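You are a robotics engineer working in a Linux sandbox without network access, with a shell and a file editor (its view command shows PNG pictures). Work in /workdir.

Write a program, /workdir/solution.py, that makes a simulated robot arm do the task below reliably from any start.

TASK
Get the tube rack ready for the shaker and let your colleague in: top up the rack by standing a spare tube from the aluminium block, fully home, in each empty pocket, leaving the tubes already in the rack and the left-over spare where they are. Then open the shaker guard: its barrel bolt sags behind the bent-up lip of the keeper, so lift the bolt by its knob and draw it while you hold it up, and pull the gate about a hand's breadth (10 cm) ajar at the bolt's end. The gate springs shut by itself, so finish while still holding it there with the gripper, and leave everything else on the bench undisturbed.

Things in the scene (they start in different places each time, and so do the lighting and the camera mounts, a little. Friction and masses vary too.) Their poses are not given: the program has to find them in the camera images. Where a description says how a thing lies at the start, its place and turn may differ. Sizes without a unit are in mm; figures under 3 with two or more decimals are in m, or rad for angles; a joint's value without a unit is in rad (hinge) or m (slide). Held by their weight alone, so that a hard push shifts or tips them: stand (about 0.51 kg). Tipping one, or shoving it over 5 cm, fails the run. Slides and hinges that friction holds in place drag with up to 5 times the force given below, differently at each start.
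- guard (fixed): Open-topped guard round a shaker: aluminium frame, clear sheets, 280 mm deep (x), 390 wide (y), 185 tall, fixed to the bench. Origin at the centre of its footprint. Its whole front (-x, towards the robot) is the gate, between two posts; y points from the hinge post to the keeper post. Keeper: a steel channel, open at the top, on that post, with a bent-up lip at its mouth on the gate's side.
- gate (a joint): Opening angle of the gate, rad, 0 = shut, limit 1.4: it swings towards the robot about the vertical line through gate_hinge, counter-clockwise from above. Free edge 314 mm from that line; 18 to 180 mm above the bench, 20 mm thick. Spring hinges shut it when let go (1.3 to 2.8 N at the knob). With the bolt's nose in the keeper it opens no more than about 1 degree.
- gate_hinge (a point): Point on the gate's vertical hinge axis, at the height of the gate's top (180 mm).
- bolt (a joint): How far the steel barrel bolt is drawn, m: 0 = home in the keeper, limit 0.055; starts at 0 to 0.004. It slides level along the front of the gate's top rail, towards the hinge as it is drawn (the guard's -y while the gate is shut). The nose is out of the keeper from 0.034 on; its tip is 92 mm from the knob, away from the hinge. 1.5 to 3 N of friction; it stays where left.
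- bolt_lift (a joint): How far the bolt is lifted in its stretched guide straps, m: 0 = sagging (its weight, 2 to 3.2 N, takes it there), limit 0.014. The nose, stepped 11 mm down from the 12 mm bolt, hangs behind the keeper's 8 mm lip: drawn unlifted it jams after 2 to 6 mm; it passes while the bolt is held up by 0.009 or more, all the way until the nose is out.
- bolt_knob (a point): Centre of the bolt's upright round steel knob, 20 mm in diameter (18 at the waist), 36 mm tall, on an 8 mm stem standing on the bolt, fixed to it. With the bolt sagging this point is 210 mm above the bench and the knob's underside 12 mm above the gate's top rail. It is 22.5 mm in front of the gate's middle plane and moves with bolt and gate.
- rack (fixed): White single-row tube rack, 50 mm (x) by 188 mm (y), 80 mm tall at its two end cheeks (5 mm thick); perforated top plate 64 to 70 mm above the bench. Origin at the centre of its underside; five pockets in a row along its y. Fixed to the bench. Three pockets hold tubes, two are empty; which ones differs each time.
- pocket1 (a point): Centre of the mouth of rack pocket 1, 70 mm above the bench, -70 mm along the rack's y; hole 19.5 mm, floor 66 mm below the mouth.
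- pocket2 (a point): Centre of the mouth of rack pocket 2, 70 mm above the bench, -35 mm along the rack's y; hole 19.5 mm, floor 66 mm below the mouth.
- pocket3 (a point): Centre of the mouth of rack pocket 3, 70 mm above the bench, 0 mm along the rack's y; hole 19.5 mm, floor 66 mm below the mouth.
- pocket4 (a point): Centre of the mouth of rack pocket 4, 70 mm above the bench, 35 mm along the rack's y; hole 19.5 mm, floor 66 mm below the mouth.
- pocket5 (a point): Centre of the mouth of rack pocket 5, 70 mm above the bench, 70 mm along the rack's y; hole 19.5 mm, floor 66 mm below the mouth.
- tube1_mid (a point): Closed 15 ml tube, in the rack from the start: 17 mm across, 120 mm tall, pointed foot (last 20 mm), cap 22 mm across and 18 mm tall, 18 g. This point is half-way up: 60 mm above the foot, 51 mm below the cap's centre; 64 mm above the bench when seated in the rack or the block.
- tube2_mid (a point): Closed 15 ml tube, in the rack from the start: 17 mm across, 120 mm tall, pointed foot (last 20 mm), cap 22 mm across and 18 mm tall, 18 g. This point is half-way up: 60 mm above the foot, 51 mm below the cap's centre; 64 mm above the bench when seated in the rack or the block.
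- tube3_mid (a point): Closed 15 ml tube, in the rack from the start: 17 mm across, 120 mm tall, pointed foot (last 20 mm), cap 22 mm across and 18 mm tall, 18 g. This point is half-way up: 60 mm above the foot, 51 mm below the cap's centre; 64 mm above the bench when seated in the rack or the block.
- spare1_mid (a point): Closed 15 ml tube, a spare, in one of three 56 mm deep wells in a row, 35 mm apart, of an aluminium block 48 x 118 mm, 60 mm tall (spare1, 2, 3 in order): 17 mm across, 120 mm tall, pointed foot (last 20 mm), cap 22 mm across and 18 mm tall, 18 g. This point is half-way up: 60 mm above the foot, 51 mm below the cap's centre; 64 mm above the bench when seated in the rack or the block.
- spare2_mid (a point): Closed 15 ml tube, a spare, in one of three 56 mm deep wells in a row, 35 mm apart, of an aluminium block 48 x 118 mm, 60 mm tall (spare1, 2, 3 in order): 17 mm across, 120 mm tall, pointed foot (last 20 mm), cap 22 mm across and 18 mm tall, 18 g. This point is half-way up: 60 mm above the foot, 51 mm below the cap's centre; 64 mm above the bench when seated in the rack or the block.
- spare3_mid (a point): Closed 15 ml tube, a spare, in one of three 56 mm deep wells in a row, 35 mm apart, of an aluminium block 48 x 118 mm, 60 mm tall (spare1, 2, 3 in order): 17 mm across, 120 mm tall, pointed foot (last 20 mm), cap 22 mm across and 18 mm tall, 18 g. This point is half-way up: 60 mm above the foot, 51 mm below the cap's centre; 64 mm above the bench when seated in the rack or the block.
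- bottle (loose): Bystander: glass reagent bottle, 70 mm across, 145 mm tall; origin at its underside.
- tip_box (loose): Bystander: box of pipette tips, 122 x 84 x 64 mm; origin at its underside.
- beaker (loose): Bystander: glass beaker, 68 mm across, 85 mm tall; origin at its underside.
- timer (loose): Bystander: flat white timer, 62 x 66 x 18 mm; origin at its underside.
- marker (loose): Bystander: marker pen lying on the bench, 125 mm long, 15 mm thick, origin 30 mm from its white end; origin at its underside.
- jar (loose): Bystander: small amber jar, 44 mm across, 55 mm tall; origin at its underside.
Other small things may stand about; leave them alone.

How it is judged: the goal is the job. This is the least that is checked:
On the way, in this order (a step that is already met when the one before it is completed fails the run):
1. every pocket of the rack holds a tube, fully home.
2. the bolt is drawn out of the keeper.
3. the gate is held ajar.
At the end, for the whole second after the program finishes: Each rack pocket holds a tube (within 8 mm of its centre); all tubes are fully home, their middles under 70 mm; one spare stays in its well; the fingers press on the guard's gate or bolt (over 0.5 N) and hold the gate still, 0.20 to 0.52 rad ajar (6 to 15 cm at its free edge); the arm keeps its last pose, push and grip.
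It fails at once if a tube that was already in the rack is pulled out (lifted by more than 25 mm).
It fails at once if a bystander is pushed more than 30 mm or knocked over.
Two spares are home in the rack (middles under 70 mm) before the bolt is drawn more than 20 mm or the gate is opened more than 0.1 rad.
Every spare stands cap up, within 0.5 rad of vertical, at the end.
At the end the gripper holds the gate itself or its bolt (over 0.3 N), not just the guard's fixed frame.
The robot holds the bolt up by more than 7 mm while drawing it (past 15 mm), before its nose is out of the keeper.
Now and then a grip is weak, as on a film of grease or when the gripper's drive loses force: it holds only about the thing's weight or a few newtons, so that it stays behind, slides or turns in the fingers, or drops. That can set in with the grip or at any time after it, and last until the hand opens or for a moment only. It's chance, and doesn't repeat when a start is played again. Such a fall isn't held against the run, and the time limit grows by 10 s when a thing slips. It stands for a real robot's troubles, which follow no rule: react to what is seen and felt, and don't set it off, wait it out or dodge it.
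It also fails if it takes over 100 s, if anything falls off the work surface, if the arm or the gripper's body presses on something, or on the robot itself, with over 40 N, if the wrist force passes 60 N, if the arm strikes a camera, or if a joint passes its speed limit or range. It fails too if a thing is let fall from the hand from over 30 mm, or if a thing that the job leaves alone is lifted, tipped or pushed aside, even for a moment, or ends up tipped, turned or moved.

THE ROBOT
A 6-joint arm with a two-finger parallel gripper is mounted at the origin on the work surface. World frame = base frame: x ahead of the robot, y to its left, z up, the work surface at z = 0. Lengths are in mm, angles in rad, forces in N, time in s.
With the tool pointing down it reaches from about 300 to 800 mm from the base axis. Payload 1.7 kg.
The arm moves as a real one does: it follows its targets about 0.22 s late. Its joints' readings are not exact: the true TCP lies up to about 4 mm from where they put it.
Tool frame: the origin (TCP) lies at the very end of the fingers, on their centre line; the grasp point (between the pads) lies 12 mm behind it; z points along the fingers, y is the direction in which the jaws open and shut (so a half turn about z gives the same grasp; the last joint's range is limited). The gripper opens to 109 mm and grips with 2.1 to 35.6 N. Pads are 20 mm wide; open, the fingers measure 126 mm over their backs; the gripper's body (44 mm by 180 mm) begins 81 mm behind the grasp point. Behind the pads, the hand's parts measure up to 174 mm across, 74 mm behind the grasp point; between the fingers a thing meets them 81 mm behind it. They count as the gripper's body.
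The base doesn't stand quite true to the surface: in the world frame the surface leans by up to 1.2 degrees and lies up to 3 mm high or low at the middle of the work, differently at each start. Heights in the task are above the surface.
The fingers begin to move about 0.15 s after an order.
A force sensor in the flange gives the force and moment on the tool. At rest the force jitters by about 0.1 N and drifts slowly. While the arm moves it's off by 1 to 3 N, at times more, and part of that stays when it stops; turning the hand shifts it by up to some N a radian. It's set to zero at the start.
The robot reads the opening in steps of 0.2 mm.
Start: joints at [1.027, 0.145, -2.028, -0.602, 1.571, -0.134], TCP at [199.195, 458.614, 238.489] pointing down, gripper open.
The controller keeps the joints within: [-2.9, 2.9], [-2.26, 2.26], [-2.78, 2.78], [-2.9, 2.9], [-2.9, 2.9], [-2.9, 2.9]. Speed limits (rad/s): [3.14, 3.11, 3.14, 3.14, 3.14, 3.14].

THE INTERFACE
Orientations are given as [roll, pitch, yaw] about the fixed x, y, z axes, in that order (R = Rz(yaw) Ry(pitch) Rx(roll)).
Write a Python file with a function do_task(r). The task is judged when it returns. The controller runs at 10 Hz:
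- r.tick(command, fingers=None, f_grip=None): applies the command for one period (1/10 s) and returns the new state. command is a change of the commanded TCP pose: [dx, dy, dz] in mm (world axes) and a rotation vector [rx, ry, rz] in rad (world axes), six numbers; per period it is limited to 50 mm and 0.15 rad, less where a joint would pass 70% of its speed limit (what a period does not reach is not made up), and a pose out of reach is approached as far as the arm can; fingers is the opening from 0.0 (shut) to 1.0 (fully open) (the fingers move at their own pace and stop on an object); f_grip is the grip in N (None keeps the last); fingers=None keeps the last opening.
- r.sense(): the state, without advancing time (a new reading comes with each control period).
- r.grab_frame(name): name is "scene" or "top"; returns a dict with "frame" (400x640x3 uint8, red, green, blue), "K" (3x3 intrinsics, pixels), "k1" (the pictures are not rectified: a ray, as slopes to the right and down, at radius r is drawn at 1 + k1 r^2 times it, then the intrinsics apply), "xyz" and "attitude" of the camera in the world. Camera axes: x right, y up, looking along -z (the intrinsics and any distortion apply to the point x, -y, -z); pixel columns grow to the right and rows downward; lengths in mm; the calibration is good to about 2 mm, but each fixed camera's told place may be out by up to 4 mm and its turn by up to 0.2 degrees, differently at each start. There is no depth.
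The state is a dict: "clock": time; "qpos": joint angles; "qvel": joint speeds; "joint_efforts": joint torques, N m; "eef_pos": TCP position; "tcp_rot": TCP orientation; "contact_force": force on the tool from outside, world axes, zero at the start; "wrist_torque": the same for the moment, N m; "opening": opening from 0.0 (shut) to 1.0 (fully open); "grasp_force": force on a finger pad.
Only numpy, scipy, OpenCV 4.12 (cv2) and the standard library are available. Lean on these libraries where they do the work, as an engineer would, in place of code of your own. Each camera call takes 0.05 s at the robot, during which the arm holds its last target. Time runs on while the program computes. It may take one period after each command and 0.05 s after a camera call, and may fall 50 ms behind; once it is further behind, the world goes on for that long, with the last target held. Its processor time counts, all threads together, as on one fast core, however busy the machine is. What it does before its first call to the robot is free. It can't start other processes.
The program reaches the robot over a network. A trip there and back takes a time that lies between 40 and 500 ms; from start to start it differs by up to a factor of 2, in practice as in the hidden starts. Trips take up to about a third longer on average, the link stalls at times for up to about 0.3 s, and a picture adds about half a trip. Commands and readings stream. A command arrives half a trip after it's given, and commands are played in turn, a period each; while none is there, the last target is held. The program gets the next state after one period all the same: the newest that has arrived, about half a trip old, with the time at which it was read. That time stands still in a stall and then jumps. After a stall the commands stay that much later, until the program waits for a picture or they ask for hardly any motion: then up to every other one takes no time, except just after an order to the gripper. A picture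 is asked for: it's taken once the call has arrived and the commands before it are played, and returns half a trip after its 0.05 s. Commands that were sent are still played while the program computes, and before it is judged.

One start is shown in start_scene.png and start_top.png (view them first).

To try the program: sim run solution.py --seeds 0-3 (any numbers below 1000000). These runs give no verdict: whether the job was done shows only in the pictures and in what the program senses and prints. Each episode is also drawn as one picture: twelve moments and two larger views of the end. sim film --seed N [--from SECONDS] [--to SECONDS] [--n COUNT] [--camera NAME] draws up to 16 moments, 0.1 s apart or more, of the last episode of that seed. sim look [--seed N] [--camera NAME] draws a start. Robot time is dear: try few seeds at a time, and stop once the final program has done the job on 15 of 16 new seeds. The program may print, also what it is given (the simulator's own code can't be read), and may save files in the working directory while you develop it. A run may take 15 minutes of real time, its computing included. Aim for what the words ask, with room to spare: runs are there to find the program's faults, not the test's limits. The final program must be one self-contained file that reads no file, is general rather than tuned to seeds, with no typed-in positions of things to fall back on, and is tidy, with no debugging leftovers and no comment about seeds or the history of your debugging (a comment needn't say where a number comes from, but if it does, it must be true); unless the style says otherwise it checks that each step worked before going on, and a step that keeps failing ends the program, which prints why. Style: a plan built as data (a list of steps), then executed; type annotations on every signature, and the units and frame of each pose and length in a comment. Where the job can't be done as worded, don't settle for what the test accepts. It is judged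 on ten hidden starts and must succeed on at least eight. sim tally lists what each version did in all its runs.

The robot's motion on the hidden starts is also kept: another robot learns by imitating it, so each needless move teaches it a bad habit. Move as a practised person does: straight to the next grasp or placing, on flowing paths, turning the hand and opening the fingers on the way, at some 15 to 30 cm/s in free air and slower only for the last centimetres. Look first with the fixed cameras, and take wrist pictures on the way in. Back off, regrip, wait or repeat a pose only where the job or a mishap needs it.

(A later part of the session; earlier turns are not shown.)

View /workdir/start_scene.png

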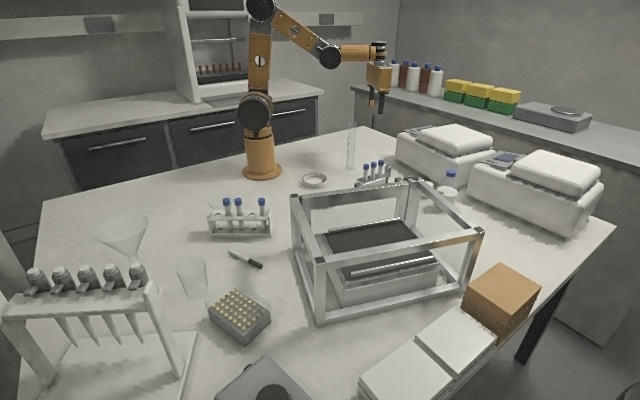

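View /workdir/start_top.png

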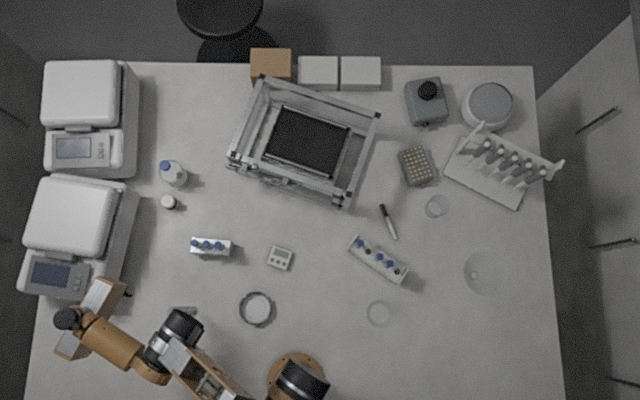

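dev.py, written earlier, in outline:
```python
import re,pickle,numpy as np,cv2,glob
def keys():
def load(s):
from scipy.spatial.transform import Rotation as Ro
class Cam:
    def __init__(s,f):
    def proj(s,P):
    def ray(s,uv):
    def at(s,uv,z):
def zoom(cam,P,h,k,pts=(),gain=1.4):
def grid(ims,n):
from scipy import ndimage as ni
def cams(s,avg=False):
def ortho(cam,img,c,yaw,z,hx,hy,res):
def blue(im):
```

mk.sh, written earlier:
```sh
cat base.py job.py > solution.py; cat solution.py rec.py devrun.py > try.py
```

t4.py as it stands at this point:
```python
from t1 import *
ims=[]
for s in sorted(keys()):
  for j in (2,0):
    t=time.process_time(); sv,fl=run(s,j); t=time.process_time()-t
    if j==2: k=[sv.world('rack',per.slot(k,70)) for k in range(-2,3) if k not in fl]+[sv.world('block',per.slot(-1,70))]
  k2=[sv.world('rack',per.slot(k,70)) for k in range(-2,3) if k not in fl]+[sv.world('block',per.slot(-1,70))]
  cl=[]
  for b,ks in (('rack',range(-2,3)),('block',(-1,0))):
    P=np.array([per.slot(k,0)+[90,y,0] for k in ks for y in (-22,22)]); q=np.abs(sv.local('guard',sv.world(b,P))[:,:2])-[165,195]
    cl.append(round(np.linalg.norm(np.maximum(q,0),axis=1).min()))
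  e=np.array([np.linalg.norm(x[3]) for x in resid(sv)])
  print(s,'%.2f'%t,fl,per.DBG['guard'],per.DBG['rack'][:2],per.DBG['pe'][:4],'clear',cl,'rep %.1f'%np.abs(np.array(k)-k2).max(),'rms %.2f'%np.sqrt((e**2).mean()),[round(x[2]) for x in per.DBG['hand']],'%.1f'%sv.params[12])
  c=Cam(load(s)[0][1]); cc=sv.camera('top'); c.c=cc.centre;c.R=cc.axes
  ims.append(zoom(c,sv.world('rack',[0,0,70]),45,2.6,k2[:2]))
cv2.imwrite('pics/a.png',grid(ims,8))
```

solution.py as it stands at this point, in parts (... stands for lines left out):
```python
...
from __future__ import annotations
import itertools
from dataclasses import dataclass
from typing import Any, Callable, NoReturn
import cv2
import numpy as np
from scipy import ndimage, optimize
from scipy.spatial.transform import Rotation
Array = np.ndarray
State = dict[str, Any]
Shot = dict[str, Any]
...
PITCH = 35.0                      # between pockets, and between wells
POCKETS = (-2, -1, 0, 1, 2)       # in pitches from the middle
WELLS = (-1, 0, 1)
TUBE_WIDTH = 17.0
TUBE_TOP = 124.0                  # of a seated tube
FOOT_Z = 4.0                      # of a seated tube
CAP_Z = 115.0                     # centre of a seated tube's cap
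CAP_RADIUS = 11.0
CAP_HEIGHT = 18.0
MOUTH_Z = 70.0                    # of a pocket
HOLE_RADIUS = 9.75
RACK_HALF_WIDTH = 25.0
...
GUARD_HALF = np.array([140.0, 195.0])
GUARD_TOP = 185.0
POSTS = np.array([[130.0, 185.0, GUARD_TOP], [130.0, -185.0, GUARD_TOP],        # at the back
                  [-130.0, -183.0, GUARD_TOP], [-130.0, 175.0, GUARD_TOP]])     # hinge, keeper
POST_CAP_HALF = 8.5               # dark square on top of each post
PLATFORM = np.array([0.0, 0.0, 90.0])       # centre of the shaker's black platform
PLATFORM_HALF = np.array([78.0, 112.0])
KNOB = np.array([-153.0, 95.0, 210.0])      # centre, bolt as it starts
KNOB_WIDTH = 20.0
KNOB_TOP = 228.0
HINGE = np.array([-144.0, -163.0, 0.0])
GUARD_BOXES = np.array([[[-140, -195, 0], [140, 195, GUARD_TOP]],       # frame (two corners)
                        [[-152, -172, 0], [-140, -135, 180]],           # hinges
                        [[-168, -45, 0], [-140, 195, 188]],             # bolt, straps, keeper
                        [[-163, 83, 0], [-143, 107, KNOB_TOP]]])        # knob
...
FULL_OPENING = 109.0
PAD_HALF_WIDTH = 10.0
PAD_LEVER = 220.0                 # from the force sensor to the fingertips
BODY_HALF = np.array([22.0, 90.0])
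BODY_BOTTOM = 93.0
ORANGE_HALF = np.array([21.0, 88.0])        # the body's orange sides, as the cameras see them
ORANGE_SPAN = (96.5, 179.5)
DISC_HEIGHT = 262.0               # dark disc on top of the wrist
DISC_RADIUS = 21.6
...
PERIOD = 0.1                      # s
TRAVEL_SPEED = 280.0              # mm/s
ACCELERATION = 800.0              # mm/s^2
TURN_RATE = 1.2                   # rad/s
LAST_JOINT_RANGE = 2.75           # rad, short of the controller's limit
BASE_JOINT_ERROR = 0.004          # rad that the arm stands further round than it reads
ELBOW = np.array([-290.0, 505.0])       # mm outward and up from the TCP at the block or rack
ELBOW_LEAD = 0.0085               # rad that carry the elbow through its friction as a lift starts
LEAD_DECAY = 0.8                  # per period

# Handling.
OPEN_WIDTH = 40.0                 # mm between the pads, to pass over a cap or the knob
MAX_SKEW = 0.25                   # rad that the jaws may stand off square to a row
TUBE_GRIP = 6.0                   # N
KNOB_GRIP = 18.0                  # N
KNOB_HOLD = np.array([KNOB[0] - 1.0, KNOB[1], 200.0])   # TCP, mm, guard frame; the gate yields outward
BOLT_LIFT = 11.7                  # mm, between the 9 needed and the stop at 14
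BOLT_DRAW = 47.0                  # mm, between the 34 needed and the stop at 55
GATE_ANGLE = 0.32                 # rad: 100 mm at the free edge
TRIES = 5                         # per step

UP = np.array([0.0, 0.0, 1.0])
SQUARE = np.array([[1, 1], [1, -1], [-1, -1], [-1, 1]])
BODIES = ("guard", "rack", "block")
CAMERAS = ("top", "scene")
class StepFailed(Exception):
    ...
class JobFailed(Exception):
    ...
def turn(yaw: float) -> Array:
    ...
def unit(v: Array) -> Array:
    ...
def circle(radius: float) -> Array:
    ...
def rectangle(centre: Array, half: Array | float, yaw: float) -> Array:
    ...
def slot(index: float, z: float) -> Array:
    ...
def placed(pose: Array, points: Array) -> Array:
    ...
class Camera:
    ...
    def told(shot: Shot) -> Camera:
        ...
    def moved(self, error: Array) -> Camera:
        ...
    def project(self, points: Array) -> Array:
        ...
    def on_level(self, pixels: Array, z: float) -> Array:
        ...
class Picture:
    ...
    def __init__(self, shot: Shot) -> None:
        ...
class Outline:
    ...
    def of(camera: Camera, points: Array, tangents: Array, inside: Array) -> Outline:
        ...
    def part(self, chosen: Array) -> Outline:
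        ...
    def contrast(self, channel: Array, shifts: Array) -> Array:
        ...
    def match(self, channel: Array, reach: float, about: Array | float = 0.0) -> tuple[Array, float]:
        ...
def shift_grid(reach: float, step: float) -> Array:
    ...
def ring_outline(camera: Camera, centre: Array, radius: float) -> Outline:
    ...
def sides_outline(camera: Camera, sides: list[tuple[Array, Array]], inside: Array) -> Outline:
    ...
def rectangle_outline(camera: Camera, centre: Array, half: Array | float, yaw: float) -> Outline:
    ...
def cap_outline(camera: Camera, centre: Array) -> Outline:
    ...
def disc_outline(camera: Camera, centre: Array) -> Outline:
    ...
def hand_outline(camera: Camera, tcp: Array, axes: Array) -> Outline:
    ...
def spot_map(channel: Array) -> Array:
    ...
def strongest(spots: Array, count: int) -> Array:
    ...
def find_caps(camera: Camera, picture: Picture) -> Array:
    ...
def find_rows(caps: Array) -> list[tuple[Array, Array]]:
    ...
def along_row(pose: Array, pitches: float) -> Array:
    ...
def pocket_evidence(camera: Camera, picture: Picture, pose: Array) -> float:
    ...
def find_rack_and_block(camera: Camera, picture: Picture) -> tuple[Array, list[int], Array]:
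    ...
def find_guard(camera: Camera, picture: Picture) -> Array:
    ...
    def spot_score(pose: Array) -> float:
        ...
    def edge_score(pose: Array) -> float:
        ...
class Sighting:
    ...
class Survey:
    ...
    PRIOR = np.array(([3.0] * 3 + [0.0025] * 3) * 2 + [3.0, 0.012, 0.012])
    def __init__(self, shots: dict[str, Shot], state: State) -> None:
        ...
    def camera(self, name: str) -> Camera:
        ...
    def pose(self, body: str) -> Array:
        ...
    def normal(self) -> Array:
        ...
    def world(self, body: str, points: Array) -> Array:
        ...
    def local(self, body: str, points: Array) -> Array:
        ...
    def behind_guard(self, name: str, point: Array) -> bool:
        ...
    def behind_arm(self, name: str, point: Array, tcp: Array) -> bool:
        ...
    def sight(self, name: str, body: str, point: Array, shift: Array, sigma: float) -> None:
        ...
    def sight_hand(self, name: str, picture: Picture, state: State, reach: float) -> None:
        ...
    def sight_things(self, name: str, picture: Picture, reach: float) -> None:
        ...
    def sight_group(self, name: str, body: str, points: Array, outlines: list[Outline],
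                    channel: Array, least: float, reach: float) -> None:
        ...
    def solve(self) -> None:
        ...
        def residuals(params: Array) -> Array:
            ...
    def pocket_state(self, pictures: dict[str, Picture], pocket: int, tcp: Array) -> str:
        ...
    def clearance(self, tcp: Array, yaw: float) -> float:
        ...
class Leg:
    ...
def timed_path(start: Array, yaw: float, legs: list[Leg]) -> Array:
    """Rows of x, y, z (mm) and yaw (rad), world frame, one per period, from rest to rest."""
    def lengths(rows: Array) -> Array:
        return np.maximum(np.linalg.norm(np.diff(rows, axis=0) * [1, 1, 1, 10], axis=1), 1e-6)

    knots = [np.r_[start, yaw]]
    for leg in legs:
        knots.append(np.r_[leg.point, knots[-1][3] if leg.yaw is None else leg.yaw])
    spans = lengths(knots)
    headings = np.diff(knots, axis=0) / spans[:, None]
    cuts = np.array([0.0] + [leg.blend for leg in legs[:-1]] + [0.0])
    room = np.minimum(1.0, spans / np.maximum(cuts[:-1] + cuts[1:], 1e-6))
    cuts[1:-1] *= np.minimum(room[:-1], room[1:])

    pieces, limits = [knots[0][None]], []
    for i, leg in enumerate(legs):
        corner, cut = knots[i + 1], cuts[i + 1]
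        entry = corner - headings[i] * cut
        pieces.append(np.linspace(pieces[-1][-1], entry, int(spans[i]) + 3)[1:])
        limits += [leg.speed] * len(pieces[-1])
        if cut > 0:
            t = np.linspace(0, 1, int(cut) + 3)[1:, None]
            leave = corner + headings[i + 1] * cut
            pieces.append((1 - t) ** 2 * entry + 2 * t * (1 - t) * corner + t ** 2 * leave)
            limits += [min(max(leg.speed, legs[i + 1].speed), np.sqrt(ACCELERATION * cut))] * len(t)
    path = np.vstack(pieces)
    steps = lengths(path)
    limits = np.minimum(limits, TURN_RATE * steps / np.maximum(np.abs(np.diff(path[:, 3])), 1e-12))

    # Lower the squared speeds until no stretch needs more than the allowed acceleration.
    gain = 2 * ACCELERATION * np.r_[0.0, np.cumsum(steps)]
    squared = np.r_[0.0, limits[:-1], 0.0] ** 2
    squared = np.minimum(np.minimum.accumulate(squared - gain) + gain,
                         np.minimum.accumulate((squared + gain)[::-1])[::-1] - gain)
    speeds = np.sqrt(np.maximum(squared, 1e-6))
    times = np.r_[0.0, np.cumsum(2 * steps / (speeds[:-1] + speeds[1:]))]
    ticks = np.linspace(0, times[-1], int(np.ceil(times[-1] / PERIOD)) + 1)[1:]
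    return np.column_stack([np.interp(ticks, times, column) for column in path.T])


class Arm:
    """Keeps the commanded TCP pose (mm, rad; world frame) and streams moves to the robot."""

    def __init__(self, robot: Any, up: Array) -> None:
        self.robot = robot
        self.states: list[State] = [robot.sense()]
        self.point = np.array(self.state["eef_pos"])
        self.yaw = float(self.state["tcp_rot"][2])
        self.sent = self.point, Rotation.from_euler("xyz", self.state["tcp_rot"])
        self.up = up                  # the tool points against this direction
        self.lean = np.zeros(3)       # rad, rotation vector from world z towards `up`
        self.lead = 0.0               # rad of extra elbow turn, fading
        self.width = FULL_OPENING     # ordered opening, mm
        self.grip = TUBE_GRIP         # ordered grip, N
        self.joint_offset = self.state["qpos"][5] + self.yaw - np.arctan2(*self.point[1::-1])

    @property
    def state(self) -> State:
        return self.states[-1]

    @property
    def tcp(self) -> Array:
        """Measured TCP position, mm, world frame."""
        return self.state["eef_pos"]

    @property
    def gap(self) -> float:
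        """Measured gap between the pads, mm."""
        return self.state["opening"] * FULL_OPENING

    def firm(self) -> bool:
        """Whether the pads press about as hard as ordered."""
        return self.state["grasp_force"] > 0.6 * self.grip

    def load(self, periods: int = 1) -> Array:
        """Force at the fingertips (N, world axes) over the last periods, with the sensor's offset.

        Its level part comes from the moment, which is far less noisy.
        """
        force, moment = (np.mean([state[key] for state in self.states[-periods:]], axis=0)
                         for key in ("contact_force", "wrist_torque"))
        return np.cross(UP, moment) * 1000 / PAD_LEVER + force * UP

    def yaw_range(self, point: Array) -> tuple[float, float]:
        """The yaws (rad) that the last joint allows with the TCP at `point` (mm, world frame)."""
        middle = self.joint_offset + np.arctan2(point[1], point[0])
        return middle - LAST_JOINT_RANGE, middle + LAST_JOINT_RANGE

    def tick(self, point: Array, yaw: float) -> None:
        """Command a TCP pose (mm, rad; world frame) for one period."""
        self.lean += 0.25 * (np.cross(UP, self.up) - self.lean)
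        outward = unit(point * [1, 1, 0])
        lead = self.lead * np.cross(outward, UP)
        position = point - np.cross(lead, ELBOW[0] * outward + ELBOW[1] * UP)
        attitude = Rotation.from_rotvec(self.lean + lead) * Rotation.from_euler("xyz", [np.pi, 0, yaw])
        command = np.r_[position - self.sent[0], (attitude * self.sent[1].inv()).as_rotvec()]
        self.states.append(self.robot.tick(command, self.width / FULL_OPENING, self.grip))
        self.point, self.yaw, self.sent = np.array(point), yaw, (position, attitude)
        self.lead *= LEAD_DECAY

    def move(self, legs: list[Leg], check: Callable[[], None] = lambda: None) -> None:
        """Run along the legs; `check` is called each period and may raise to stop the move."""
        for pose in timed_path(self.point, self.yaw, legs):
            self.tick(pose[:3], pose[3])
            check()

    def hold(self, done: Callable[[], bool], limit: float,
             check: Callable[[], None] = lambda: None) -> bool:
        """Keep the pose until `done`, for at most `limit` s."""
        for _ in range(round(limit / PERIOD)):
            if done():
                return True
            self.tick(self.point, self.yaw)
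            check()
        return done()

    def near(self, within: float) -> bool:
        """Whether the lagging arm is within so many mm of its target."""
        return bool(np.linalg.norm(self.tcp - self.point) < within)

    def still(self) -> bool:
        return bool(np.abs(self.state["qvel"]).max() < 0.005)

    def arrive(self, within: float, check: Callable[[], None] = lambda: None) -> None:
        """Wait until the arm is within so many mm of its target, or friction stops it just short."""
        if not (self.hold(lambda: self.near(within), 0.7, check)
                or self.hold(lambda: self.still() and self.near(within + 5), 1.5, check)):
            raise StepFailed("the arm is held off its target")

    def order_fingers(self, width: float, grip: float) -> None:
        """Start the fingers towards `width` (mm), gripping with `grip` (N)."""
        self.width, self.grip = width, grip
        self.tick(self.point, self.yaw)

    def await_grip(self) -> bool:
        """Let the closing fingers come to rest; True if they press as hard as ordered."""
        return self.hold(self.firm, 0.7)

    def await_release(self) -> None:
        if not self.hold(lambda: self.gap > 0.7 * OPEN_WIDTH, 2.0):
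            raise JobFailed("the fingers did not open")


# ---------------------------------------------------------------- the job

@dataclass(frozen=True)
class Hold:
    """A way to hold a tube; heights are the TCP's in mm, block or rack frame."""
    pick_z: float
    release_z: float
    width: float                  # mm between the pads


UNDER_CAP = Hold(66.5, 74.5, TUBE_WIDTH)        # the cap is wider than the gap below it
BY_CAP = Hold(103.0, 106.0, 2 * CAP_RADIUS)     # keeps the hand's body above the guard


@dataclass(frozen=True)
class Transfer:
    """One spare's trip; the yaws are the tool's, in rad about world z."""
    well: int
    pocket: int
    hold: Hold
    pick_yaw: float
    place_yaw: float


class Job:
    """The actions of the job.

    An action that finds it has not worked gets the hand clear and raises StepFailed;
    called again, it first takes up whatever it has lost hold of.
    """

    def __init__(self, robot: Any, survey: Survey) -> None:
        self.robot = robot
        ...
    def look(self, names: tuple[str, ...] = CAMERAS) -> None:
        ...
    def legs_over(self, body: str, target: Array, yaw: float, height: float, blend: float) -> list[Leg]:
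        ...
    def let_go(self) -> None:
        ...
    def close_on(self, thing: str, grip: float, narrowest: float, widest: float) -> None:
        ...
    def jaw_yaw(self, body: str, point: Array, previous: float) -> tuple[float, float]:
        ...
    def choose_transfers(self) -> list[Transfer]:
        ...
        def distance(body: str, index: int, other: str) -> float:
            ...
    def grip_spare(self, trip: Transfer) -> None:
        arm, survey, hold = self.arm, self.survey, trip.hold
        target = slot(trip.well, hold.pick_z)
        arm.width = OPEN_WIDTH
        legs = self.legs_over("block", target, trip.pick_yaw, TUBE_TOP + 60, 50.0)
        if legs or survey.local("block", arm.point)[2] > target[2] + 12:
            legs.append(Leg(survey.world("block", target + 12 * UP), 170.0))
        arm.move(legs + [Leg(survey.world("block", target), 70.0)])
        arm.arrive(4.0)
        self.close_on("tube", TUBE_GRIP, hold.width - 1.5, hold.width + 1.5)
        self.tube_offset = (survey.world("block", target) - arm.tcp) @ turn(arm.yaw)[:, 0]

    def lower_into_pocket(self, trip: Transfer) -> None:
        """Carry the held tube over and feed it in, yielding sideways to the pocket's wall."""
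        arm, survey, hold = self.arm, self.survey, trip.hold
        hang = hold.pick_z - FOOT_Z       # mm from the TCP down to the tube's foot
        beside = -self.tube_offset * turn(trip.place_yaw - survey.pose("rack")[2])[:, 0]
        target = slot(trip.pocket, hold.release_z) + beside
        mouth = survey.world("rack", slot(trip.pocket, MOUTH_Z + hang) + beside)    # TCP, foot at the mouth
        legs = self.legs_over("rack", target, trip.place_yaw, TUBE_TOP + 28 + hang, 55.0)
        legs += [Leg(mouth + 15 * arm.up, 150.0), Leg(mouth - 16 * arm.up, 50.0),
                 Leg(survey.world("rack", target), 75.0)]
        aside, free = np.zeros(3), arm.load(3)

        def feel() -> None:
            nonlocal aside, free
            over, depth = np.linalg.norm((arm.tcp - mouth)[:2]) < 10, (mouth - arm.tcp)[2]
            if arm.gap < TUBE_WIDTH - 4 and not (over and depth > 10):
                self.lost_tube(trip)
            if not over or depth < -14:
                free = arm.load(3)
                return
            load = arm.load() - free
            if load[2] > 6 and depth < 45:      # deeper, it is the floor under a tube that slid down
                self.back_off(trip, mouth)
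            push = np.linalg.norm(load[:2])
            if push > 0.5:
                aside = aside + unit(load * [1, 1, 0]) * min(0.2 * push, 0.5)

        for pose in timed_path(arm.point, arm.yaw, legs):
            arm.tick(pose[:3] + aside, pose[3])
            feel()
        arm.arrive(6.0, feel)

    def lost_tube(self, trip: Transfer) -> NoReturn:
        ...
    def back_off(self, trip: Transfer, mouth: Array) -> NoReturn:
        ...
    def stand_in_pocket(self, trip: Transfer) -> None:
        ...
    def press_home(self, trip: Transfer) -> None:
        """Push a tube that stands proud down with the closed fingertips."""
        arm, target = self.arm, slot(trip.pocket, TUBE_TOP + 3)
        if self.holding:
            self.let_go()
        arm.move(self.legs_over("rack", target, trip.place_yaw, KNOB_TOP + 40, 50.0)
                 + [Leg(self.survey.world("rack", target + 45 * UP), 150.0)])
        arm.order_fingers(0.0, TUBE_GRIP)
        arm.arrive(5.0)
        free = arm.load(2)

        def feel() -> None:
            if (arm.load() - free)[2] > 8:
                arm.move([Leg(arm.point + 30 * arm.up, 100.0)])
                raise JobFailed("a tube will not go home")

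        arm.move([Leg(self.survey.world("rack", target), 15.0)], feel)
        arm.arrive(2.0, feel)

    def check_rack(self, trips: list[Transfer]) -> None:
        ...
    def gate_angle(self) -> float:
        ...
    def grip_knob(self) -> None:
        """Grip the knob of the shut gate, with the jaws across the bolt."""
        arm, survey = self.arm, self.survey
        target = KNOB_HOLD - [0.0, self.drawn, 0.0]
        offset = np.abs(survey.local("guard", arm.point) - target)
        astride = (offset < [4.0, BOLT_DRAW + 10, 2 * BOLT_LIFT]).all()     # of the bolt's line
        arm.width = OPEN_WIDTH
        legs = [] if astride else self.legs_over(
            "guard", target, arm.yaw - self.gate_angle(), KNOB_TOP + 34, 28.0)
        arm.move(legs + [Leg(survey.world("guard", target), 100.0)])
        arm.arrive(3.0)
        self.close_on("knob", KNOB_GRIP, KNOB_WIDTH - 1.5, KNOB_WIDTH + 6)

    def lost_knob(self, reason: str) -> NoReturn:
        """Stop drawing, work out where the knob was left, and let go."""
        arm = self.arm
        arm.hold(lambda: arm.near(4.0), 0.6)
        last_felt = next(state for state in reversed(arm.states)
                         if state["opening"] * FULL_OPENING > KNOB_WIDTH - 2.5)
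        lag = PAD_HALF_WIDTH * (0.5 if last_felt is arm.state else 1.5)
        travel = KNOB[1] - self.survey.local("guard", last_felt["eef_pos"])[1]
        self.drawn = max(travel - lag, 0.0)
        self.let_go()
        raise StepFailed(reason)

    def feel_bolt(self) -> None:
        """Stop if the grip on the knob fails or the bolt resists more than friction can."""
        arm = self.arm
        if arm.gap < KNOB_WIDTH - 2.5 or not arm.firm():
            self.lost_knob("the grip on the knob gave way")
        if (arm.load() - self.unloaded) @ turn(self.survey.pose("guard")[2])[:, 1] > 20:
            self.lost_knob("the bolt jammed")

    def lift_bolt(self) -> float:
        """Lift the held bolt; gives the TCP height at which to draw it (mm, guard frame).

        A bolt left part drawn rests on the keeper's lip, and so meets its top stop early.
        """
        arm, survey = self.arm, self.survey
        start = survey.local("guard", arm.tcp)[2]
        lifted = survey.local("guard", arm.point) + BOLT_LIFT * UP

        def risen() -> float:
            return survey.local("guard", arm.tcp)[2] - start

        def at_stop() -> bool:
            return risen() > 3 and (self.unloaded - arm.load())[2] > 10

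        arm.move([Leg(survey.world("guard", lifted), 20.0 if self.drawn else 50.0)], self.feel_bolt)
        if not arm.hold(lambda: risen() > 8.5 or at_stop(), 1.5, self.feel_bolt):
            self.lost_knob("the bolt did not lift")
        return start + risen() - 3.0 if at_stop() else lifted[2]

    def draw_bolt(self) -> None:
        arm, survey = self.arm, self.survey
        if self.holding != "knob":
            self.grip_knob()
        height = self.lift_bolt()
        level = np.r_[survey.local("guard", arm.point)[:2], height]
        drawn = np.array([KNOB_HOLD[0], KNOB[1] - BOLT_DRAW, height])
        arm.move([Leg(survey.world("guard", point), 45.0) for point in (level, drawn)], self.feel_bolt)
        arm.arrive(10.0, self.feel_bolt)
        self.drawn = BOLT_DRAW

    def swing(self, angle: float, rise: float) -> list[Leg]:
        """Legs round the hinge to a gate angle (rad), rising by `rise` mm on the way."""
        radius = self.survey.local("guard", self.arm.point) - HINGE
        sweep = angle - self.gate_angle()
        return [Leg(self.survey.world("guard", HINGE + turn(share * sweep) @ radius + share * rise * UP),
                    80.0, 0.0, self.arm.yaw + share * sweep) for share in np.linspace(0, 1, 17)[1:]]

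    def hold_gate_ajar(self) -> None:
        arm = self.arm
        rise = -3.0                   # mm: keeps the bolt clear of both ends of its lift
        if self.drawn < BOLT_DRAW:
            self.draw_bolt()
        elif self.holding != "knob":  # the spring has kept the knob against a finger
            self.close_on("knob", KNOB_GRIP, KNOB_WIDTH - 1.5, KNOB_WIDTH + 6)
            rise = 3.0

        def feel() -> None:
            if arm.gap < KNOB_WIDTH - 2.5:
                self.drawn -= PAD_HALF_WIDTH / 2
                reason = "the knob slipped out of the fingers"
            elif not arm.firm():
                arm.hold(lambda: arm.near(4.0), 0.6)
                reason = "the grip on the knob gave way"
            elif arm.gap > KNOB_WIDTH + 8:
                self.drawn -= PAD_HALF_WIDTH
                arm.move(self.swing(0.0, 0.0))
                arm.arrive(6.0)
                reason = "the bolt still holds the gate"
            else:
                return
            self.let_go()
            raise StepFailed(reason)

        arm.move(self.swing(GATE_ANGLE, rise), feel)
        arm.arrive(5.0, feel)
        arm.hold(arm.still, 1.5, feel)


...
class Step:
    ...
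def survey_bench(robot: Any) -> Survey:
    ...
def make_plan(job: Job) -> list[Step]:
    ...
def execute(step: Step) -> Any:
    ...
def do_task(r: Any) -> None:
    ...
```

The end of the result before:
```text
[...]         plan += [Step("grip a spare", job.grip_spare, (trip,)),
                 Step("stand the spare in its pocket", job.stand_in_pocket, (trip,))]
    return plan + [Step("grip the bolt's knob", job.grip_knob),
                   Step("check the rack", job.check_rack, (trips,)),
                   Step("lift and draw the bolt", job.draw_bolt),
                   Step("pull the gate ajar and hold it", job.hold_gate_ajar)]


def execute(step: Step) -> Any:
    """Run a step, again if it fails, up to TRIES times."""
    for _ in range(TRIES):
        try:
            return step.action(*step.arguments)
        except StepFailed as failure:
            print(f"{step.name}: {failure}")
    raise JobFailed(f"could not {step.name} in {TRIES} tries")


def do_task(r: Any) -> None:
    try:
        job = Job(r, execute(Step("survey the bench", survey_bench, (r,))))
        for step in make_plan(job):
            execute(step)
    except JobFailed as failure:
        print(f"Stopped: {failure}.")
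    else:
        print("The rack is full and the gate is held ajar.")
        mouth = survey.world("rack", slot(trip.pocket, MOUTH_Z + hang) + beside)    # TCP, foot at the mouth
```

```bash
cd /workdir; python3 - <<'E'
def rep(a,b,n=1):
    global s
    assert s.count(a)==n,(a,s.count(a)); s=s.replace(a,b)
s=open('base.py').read()
rep("BOLT_LIFT = 11.7","KNOB_GAPS = (KNOB_WIDTH - 1.5, KNOB_WIDTH + 7.0)        # mm between pads that hold the knob\nBOLT_LIFT = 11.7")
rep('''    def still(self) -> bool:
''','''    def still(self) -> bool:
        """Whether every joint has come to rest."""
''')
open('base.py','w').write(s)
s=open('job.py').read()
rep("KNOB_GRIP, KNOB_WIDTH - 1.5, KNOB_WIDTH + 6)","KNOB_GRIP, *KNOB_GAPS)",2)
rep("KNOB_WIDTH - 2.5","KNOB_GAPS[0]",3)
rep("KNOB_WIDTH + 8","KNOB_GAPS[1]")
rep("gets the hand clear and raises","lets go or backs off and raises")
rep('''        mouth = survey.world("rack", slot(trip.pocket, MOUTH_Z + hang) + beside)    # TCP, foot at the mouth
''','''        # The TCP's place (mm, world frame) when the foot is level with the pocket's mouth.
        mouth = survey.world("rack", slot(trip.pocket, MOUTH_Z + hang) + beside)
''')
rep('''        target = slot(trip.well, hold.pick_z)
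''','''        target = slot(trip.well, hold.pick_z)       # TCP, mm, block frame
''')
rep('''        target = slot(trip.pocket, hold.release_z) + beside
''','''        target = slot(trip.pocket, hold.release_z) + beside     # TCP, mm, rack frame
''')
rep('''        aside, free = np.zeros(3), arm.load(3)
''','''        aside, free = np.zeros(3), arm.load(3)      # mm yielded and N in free air, world axes
''')
rep('''slot(trip.pocket, TUBE_TOP + 3)
''','''slot(trip.pocket, TUBE_TOP + 3)     # TCP, mm, rack frame
''')
rep('''[0.0, self.drawn, 0.0]
''','''[0.0, self.drawn, 0.0]     # TCP, mm, guard frame
''')
rep('''BOLT_LIFT * UP

''','''BOLT_LIFT * UP      # TCP, mm, guard frame

''')
rep('''        height = self.lift_bolt()
''','''        height = self.lift_bolt()     # this and the two TCP points below: mm, guard frame
''')
rep('''arm.point) - HINGE
''','''arm.point) - HINGE     # mm, guard frame
''')
rep('''        lag = PAD_HALF_WIDTH * (0.5 if last_felt is arm.state else 1.5)
''','''        lag = PAD_HALF_WIDTH * (0.5 if last_felt is arm.state else 1.5)     # mm behind the hand
''')
open('job.py','w').write(s)
E
sh mk.sh; sim run solution.py --seeds 100-107 > f1.log; grep -v -e 'drawn,' -e printed f1.log
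cat > ends.py <<'E'
import sys,re,cv2,numpy as np
from dev import grid
ims=[]
for m in re.finditer(r'seed (\d+) drawn, picture: (\S+)',open(sys.argv[1]).read()):
    im=cv2.imread(m[2]); a=np.hstack([im[720:1040,110:480],im[800:1120,720:1090]]); a=cv2.resize(cv2.convertScaleAbs(a,alpha=1.25),None,fx=1.3,fy=1.3,interpolation=cv2.INTER_CUBIC)
    cv2.putText(a,m[1],(5,25),0,.8,(0,0,255),2); ims.append(a)
cv2.imwrite('pics/a.png',grid(ims,2))
E
python3 ends.py f1.log
```

View /workdir/pics/a.png

```text
seed 100: ran (26.93 s, 0.14 s of it while the program computed)
  peaks (forces smoothed over 0.04 s; joint_speed as a share of its limit): {'wrist_N': 4.89, 'joint_speed': 0.37}
    The rack is full and the gate is held ajar.
seed 101: ran (25.91 s, 0.14 s of it while the program computed)
  peaks (forces smoothed over 0.04 s; joint_speed as a share of its limit): {'wrist_N': 5.01, 'joint_speed': 0.37}
    The rack is full and the gate is held ajar.
seed 102: ran (25.76 s, 0.16 s of it while the program computed)
  peaks (forces smoothed over 0.04 s; joint_speed as a share of its limit): {'wrist_N': 6.05, 'joint_speed': 0.52}
    The rack is full and the gate is held ajar.
seed 103: ran (27.29 s, 0.16 s of it while the program computed)
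  peaks (forces smoothed over 0.04 s; joint_speed as a share of its limit): {'wrist_N': 4.45, 'joint_speed': 0.42}
    The rack is full and the gate is held ajar.
seed 104: ran (26.64 s, 0.15 s of it while the program computed)
  peaks (forces smoothed over 0.04 s; joint_speed as a share of its limit): {'wrist_N': 4.53, 'joint_speed': 0.32}
    The rack is full and the gate is held ajar.
seed 105: ran (26.12 s, 0.14 s of it while the program computed)
  peaks (forces smoothed over 0.04 s; joint_speed as a share of its limit): {'wrist_N': 5.77, 'joint_speed': 0.38}
    The rack is full and the gate is held ajar.
seed 106: ran (26.34 s, 0.13 s of it while the program computed)
  peaks (forces smoothed over 0.04 s; joint_speed as a share of its limit): {'wrist_N': 5.8, 'joint_speed': 0.34}
    The rack is full and the gate is held ajar.
seed 107: ran (26.08 s, 0.14 s of it while the program computed)
  peaks (forces smoothed over 0.04 s; joint_speed as a share of its limit): {'wrist_N': 5.46, 'joint_speed': 0.33}
    The rack is full and the gate is held ajar.
8 run
```

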